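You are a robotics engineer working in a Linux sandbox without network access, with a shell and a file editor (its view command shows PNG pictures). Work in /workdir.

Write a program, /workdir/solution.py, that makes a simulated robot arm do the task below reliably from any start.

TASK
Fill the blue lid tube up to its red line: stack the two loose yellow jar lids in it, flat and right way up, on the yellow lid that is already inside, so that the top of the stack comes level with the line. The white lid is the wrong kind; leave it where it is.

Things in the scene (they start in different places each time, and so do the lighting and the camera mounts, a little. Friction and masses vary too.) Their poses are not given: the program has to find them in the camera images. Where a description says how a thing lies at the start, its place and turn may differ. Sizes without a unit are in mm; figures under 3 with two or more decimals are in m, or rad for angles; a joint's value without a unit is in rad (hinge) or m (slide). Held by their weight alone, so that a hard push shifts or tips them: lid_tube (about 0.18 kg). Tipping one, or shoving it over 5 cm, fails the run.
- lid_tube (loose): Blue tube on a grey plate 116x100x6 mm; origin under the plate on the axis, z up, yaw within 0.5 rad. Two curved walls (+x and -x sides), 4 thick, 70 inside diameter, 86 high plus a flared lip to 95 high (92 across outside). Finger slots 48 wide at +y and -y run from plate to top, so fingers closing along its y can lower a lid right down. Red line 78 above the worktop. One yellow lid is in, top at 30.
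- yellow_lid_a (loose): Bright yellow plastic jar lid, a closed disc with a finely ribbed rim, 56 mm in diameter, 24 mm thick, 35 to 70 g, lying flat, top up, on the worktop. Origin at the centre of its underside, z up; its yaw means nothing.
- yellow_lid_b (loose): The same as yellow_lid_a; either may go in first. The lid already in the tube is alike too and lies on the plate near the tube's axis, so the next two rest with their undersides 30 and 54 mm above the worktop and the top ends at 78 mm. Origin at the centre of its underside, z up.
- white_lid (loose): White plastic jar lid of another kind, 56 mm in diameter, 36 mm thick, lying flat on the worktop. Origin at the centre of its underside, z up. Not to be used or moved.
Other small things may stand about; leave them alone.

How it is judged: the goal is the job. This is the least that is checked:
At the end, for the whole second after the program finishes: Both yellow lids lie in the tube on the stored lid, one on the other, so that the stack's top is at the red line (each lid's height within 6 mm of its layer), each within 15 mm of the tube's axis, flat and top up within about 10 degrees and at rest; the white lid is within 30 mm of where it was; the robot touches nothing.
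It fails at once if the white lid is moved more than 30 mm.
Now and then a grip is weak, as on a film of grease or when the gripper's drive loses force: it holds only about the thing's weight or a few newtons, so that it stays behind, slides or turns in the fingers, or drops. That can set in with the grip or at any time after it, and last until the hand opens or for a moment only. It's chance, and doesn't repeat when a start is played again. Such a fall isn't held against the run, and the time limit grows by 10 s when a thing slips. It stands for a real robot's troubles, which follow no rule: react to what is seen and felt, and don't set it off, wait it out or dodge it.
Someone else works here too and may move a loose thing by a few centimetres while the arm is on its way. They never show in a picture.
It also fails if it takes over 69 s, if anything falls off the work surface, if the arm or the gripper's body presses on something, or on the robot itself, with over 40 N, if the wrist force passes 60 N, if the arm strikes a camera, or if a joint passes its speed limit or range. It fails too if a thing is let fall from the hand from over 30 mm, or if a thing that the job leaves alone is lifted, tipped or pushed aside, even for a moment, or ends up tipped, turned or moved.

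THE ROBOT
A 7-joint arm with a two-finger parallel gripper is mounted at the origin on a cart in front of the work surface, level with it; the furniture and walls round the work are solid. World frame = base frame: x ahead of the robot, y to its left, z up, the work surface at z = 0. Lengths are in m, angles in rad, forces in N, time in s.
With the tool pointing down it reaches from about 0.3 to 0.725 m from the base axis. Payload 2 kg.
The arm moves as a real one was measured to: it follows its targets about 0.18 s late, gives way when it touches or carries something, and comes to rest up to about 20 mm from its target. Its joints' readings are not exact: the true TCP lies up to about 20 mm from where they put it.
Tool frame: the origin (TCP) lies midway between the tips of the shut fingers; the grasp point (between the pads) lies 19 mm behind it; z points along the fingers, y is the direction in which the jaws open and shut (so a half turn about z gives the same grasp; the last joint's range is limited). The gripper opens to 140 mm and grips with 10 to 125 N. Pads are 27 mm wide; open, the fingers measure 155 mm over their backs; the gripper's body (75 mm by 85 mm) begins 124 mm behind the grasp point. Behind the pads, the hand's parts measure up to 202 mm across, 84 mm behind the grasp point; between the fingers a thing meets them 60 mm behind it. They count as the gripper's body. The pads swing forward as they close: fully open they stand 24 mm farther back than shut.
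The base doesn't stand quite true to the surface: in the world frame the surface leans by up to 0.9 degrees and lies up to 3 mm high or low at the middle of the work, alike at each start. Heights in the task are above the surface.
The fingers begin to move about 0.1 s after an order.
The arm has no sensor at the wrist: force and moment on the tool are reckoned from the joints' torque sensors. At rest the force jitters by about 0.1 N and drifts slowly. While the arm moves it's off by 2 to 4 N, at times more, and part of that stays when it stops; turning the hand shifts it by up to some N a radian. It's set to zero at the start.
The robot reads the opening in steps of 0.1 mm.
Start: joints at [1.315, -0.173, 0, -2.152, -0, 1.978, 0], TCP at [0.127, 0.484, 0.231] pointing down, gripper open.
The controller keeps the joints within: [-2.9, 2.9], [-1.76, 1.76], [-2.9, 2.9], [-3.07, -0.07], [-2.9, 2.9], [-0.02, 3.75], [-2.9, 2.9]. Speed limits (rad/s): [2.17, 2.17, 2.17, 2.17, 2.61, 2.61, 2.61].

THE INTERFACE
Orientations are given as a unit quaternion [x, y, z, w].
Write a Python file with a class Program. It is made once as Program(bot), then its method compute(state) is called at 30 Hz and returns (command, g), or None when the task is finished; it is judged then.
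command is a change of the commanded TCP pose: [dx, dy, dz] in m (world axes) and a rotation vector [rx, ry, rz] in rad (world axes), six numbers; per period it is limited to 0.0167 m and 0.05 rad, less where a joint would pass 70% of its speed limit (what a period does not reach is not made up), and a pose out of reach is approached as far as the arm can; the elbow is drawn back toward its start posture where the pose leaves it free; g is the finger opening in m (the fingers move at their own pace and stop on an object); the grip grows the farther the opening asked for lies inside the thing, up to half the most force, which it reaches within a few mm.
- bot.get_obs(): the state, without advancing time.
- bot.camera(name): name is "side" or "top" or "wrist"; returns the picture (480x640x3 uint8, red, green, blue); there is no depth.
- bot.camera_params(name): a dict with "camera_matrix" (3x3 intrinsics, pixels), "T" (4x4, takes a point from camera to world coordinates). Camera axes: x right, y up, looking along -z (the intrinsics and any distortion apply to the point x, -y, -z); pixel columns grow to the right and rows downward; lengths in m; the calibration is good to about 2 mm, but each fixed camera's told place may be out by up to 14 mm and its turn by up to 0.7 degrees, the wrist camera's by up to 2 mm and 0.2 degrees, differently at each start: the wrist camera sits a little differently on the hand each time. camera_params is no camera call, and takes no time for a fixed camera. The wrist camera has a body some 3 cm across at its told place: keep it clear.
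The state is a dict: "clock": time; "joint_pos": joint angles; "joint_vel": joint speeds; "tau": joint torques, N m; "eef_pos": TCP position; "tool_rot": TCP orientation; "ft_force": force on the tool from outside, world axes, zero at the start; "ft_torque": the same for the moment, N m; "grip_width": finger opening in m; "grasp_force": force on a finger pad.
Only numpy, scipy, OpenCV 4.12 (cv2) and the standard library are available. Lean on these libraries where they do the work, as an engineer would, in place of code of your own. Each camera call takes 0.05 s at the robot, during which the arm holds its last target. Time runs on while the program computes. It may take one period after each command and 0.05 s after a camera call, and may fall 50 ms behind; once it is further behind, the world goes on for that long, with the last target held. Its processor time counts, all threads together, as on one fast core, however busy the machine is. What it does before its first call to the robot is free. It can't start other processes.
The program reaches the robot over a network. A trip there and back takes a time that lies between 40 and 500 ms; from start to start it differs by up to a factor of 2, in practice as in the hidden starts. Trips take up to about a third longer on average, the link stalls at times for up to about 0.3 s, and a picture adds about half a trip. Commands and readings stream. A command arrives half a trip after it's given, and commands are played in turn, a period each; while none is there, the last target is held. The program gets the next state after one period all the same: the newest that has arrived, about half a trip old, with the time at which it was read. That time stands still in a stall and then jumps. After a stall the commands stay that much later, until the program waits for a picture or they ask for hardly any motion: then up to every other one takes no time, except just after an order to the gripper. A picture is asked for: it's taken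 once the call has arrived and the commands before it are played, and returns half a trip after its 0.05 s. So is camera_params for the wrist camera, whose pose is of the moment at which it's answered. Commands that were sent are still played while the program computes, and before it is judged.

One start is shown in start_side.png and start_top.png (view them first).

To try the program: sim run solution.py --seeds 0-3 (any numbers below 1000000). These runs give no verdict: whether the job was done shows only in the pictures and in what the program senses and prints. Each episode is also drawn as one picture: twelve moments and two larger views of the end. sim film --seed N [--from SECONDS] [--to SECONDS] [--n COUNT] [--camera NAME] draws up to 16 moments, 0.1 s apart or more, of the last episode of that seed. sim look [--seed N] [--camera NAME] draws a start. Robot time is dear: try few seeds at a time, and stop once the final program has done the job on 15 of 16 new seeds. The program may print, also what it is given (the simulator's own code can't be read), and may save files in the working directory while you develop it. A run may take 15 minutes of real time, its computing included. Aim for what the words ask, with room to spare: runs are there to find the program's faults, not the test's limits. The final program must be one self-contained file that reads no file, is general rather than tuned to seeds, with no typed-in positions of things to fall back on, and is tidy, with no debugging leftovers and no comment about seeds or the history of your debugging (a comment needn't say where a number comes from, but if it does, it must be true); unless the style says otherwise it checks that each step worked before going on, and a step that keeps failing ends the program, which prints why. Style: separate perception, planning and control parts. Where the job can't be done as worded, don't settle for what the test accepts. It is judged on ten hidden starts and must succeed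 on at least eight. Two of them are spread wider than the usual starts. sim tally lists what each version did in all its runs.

```bash
cd /workdir; ls -la; sim --help; nproc; python3 -V
```

View /workdir/start_side.png

View /workdir/start_top.png

```text
total 916
drwxr-xr-x  3 agent agent   4096 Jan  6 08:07 .
drwxr-xr-x 23 root  root    4096 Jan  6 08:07 ..
drwxr-xr-x  2 agent agent   4096 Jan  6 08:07 pics
-rw-r--r--  1 agent agent 556816 Jan  1  1970 start_side.png
-rw-r--r--  1 agent agent 367928 Jan  1  1970 start_top.png
usage: sim [-h] {run,look,film,tally} ...

positional arguments:
  {run,look,film,tally}

options:
  -h, --help            show this help message and exit
4
Python 3.13.15
```

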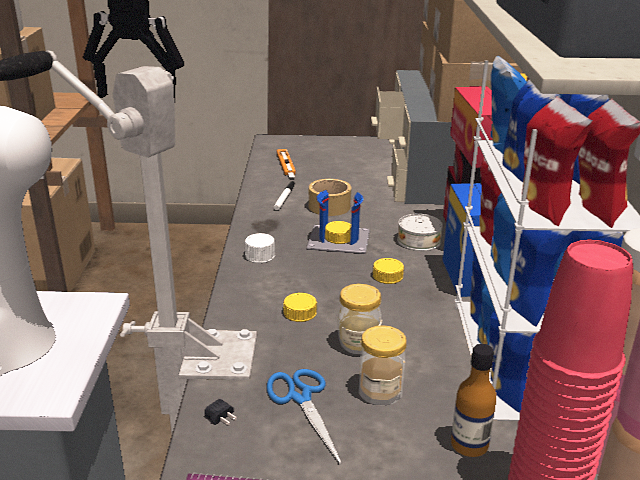

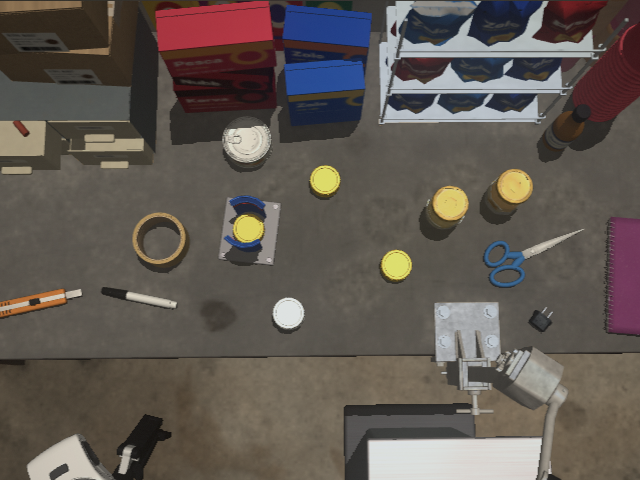

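```bash
cd /workdir; for c in run look film tally; do sim $c --help; done; ls pics; for s in 0 1 2 3 4 5; do sim look --seed $s; done; ls pics
```

```text
usage: sim run [-h] [--seeds SEEDS] [--film] program

positional arguments:
  program

options:
  -h, --help     show this help message and exit
  --seeds SEEDS
  --film
usage: sim look [-h] [--seed SEED] [--camera CAMERA]

options:
  -h, --help       show this help message and exit
  --seed SEED
  --camera CAMERA
usage: sim film [-h] [--seed SEED] [--from START] [--to STOP] [--n N]
                [--camera CAMERA]

options:
  -h, --help       show this help message and exit
  --seed SEED
  --from START
  --to STOP
  --n N
  --camera CAMERA
usage: sim tally [-h] [program]

positional arguments:
  program

options:
  -h, --help  show this help message and exit
picture: /workdir/pics/look_1.png
picture: /workdir/pics/look_2.png
picture: /workdir/pics/look_3.png
picture: /workdir/pics/look_4.png
picture: /workdir/pics/look_5.png
picture: /workdir/pics/look_6.png
look_1.png
look_2.png
look_3.png
look_4.png
look_5.png
look_6.png
```

View /workdir/pics/look_1.png

View /workdir/pics/look_2.png

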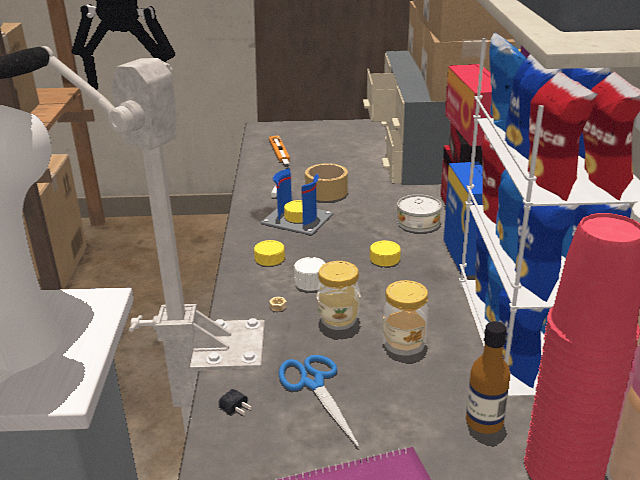

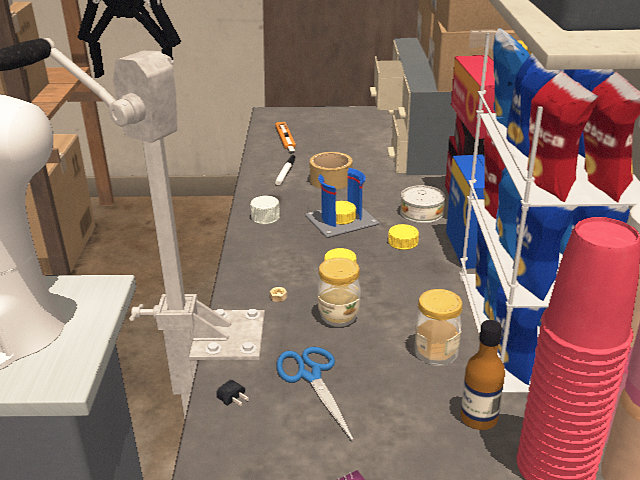

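```bash
cd /workdir; for s in 0 1 2 3 4 5 6 7 8 9 10 11; do sim look --seed $s --camera top; done; sim look --seed 0 --camera wrist
python3 -c "
import cv2,numpy as np
ims=[cv2.imread(f'pics/look_{i}.png') for i in range(7,19)]
cv2.imwrite('m.png',np.vstack([np.hstack([im[60:400] for im in ims[i:i+3]]) for i in range(0,12,3)]))"
```

View /workdir/m.png

View /workdir/pics/look_19.png

```text
picture: /workdir/pics/look_7.png
picture: /workdir/pics/look_8.png
picture: /workdir/pics/look_9.png
picture: /workdir/pics/look_10.png
picture: /workdir/pics/look_11.png
picture: /workdir/pics/look_12.png
picture: /workdir/pics/look_13.png
picture: /workdir/pics/look_14.png
picture: /workdir/pics/look_15.png
picture: /workdir/pics/look_16.png
picture: /workdir/pics/look_17.png
picture: /workdir/pics/look_18.png
picture: /workdir/pics/look_19.png
```

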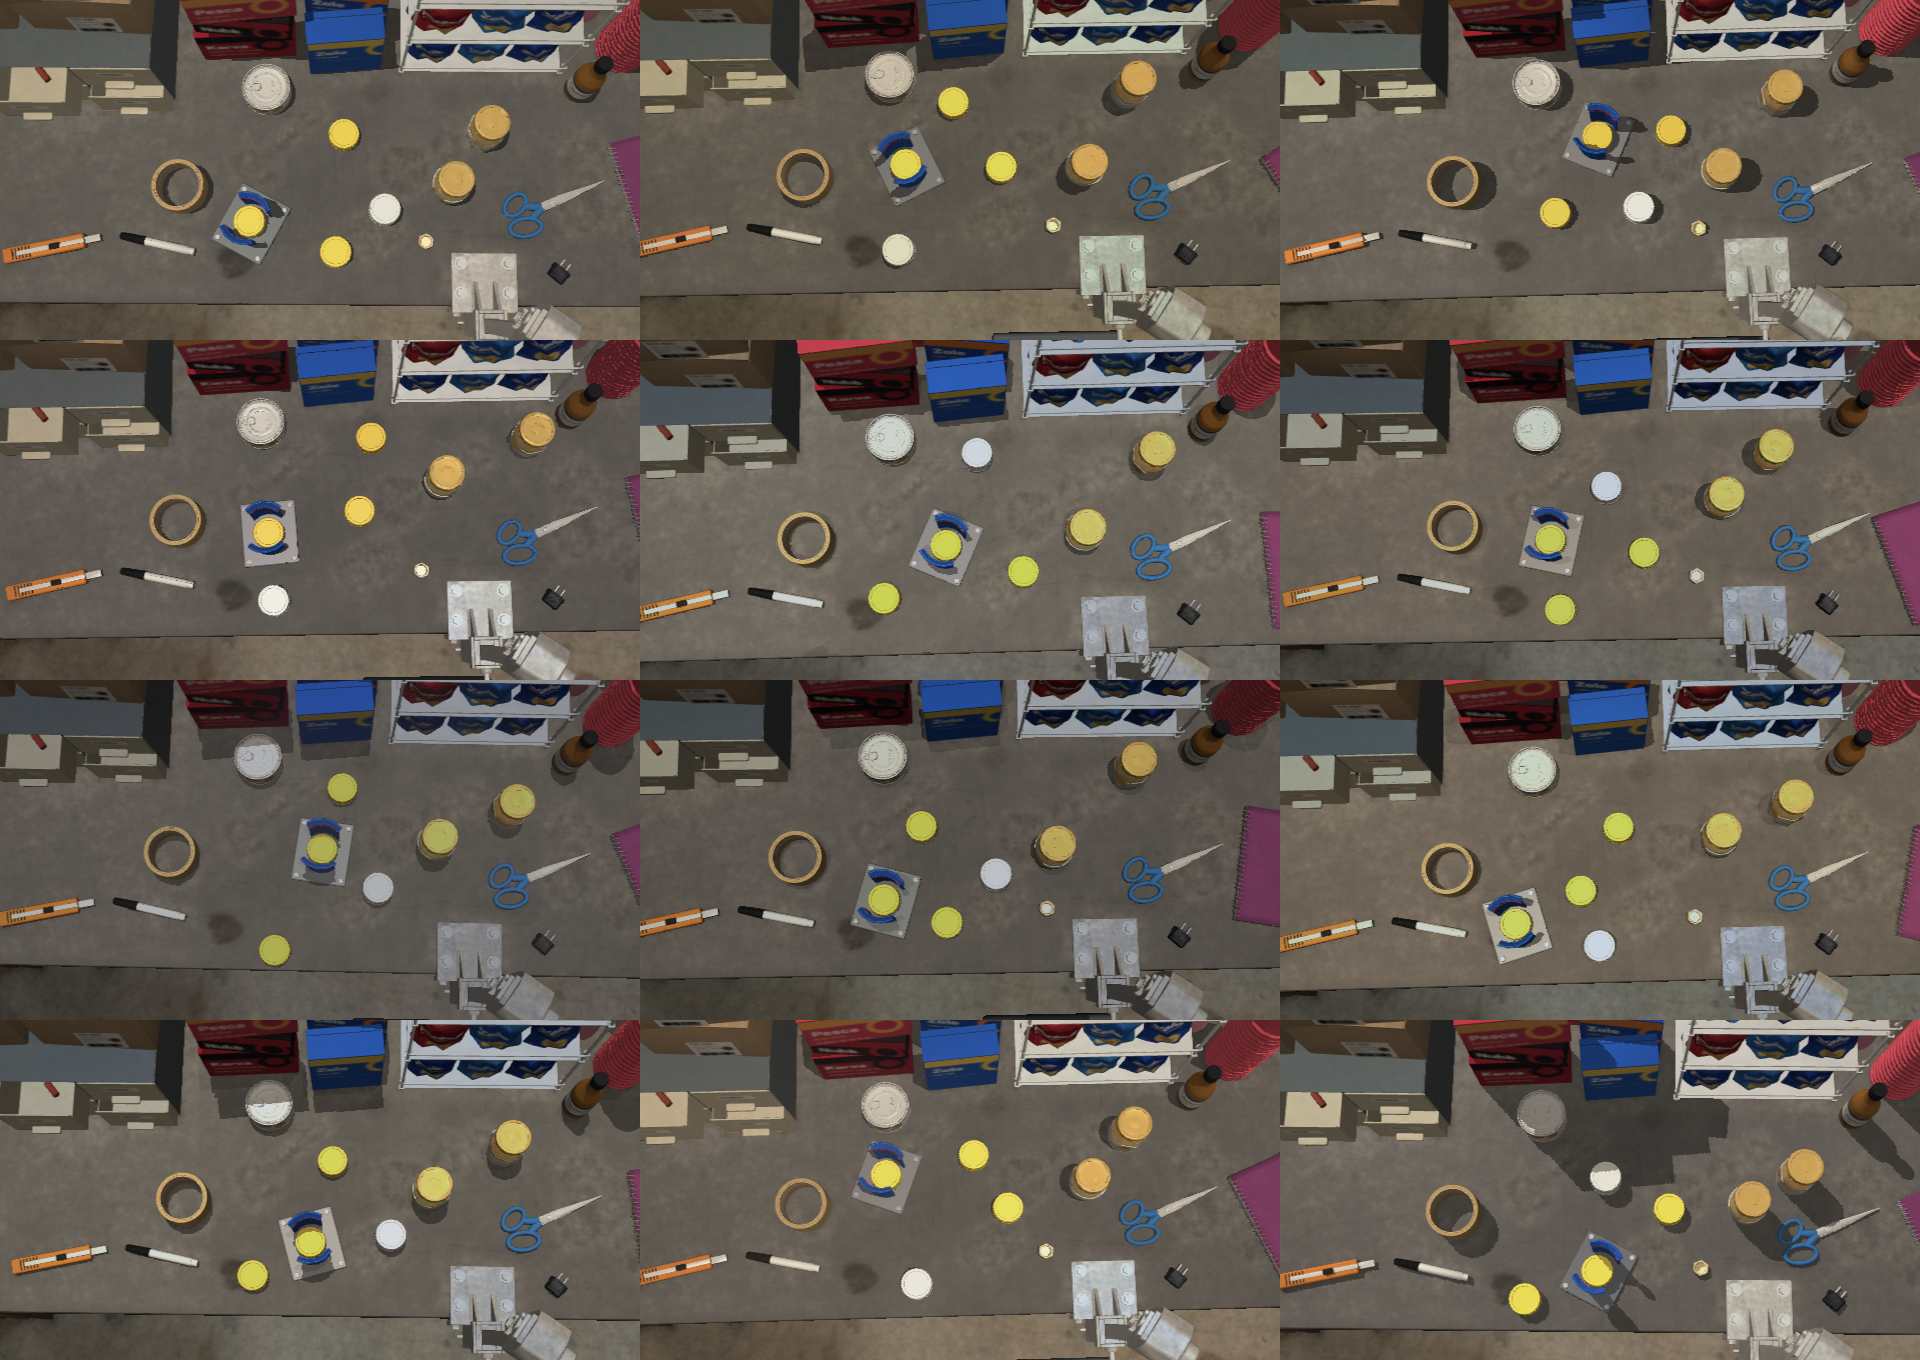

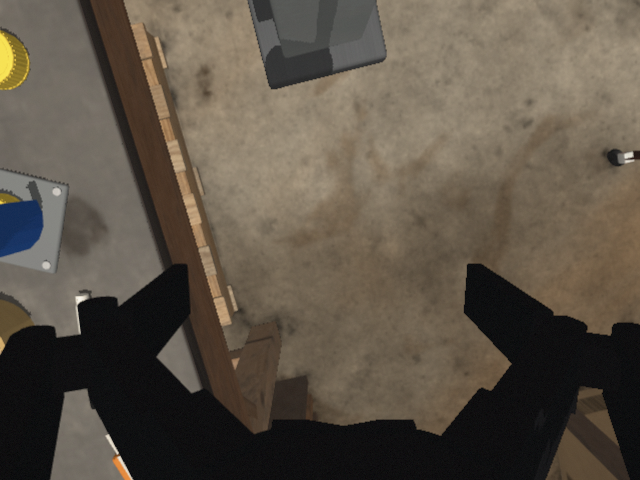

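```bash
cd /workdir; mkdir -p d; cat > probe.py <<'E'
import numpy as np, cv2, pickle
np.set_printoptions(precision=4,suppress=True,linewidth=150)
from scipy.spatial.transform import Rotation as R
class Program:
    def __init__(s,bot):
        s.bot=bot; s.g=s.run()
    def run(s):
        b=s.bot
        st=b.get_obs(); print(st)
        for n in ['top','side','wrist']:
            print(n,b.camera_params(n)); print(b.get_obs()['clock'])
        st=s.st
        T=np.eye(4);T[:3,:3]=R.from_quat(st['tool_rot']).as_matrix();T[:3,3]=st['eef_pos']
        print(T); print(np.linalg.inv(T)@np.array(b.camera_params('wrist')['T']))
        for i in range(3):
            b.camera('top'); print(b.get_obs()['clock'])
        for i in range(10):
            yield np.zeros(6),0.14
            print(s.st['clock'])
    def compute(s,st):
        s.st=st
        return next(s.g,None)
E
sim run probe.py --seeds 0
```

```text
seed 0: ran (2.59 s)
  peaks (forces smoothed over 0.04 s; joint_speed as a share of its limit): {'wrist_N': 0.04, 'joint_speed': 0.0}
  printed:
    {'clock': 0.0, 'joint_pos': array([ 1.315 , -0.1684,  0.    , -2.1512, -0.    ,  1.9785,  0.    ]), 'joint_vel': array([-0.0036, -0.0009, -0.003 , -0.0003,  0.0013,  0.0053,  0.0008]), 'tau': array([ -0.1813, -26.5164,  -0.4092,  24.1755,   0.6442,   2.6074,  -0.028 ]), 'eef_pos': array([0.1265, 0.4835, 0.2289]), 'tool_rot': array([ 0.7915,  0.6111, -0.0017,  0.0013]), 'ft_force': array([0., 0., 0.]), 'ft_torque': array([-0.0014, -0.0009, -0.0021]), 'grasp_force': 0.0, 'grip_width': 0.139932}
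    top {'camera_matrix': array([[745.3694,   0.    , 341.1039],
           [  0.    , 745.3694, 243.485 ],
           [  0.    ,   0.    ,   1.    ]]), 'T': array([[-0.0031,  0.9888, -0.1491,  0.3164],
           [-1.    , -0.0038, -0.0048,  0.2265],
           [-0.0053,  0.149 ,  0.9888,  1.3375],
           [ 0.    ,  0.    ,  0.    ,  1.    ]])}
    0.0
    side {'camera_matrix': array([[733.9423,   0.    , 325.9113],
           [  0.    , 733.9423, 247.5555],
           [  0.    ,   0.    ,   1.    ]]), 'T': array([[ 0.9992,  0.0403, -0.0075,  0.4765],
           [-0.0263,  0.4888, -0.872 , -0.9306],
           [-0.0315,  0.8715,  0.4894,  0.6756],
           [ 0.    ,  0.    ,  0.    ,  1.    ]])}
    0.0
    wrist {'camera_matrix': array([[410.7329,   0.    , 316.1844],
           [  0.    , 410.7329, 236.9469],
           [  0.    ,   0.    ,   1.    ]]), 'T': array([[-0.9676, -0.2475, -0.0504,  0.1142],
           [ 0.2526, -0.949 , -0.1888,  0.419 ],
           [-0.0011, -0.1954,  0.9807,  0.4516],
           [ 0.    ,  0.    ,  0.    ,  1.    ]])}
    0.0583
    [[ 0.253   0.9675 -0.0011  0.1265]
     [ 0.9675 -0.253  -0.0041  0.4835]
     [-0.0043  0.     -1.      0.2289]
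     [ 0.      0.      0.      1.    ]]
    [[-0.0004 -0.9799 -0.1996 -0.0664]
     [-1.      0.0006 -0.001   0.0044]
     [ 0.0011  0.1996 -0.9799 -0.2224]
     [ 0.      0.      0.      1.    ]]
    0.3917
    0.6167
    0.8417
    0.8667
    0.9083
    0.9417
    0.9667
    1.0083
    1.0417
    1.0667
    1.1083
    1.1417
    1.175
seed 0 drawn, picture: /workdir/pics/film_1_0.png
1 run
```

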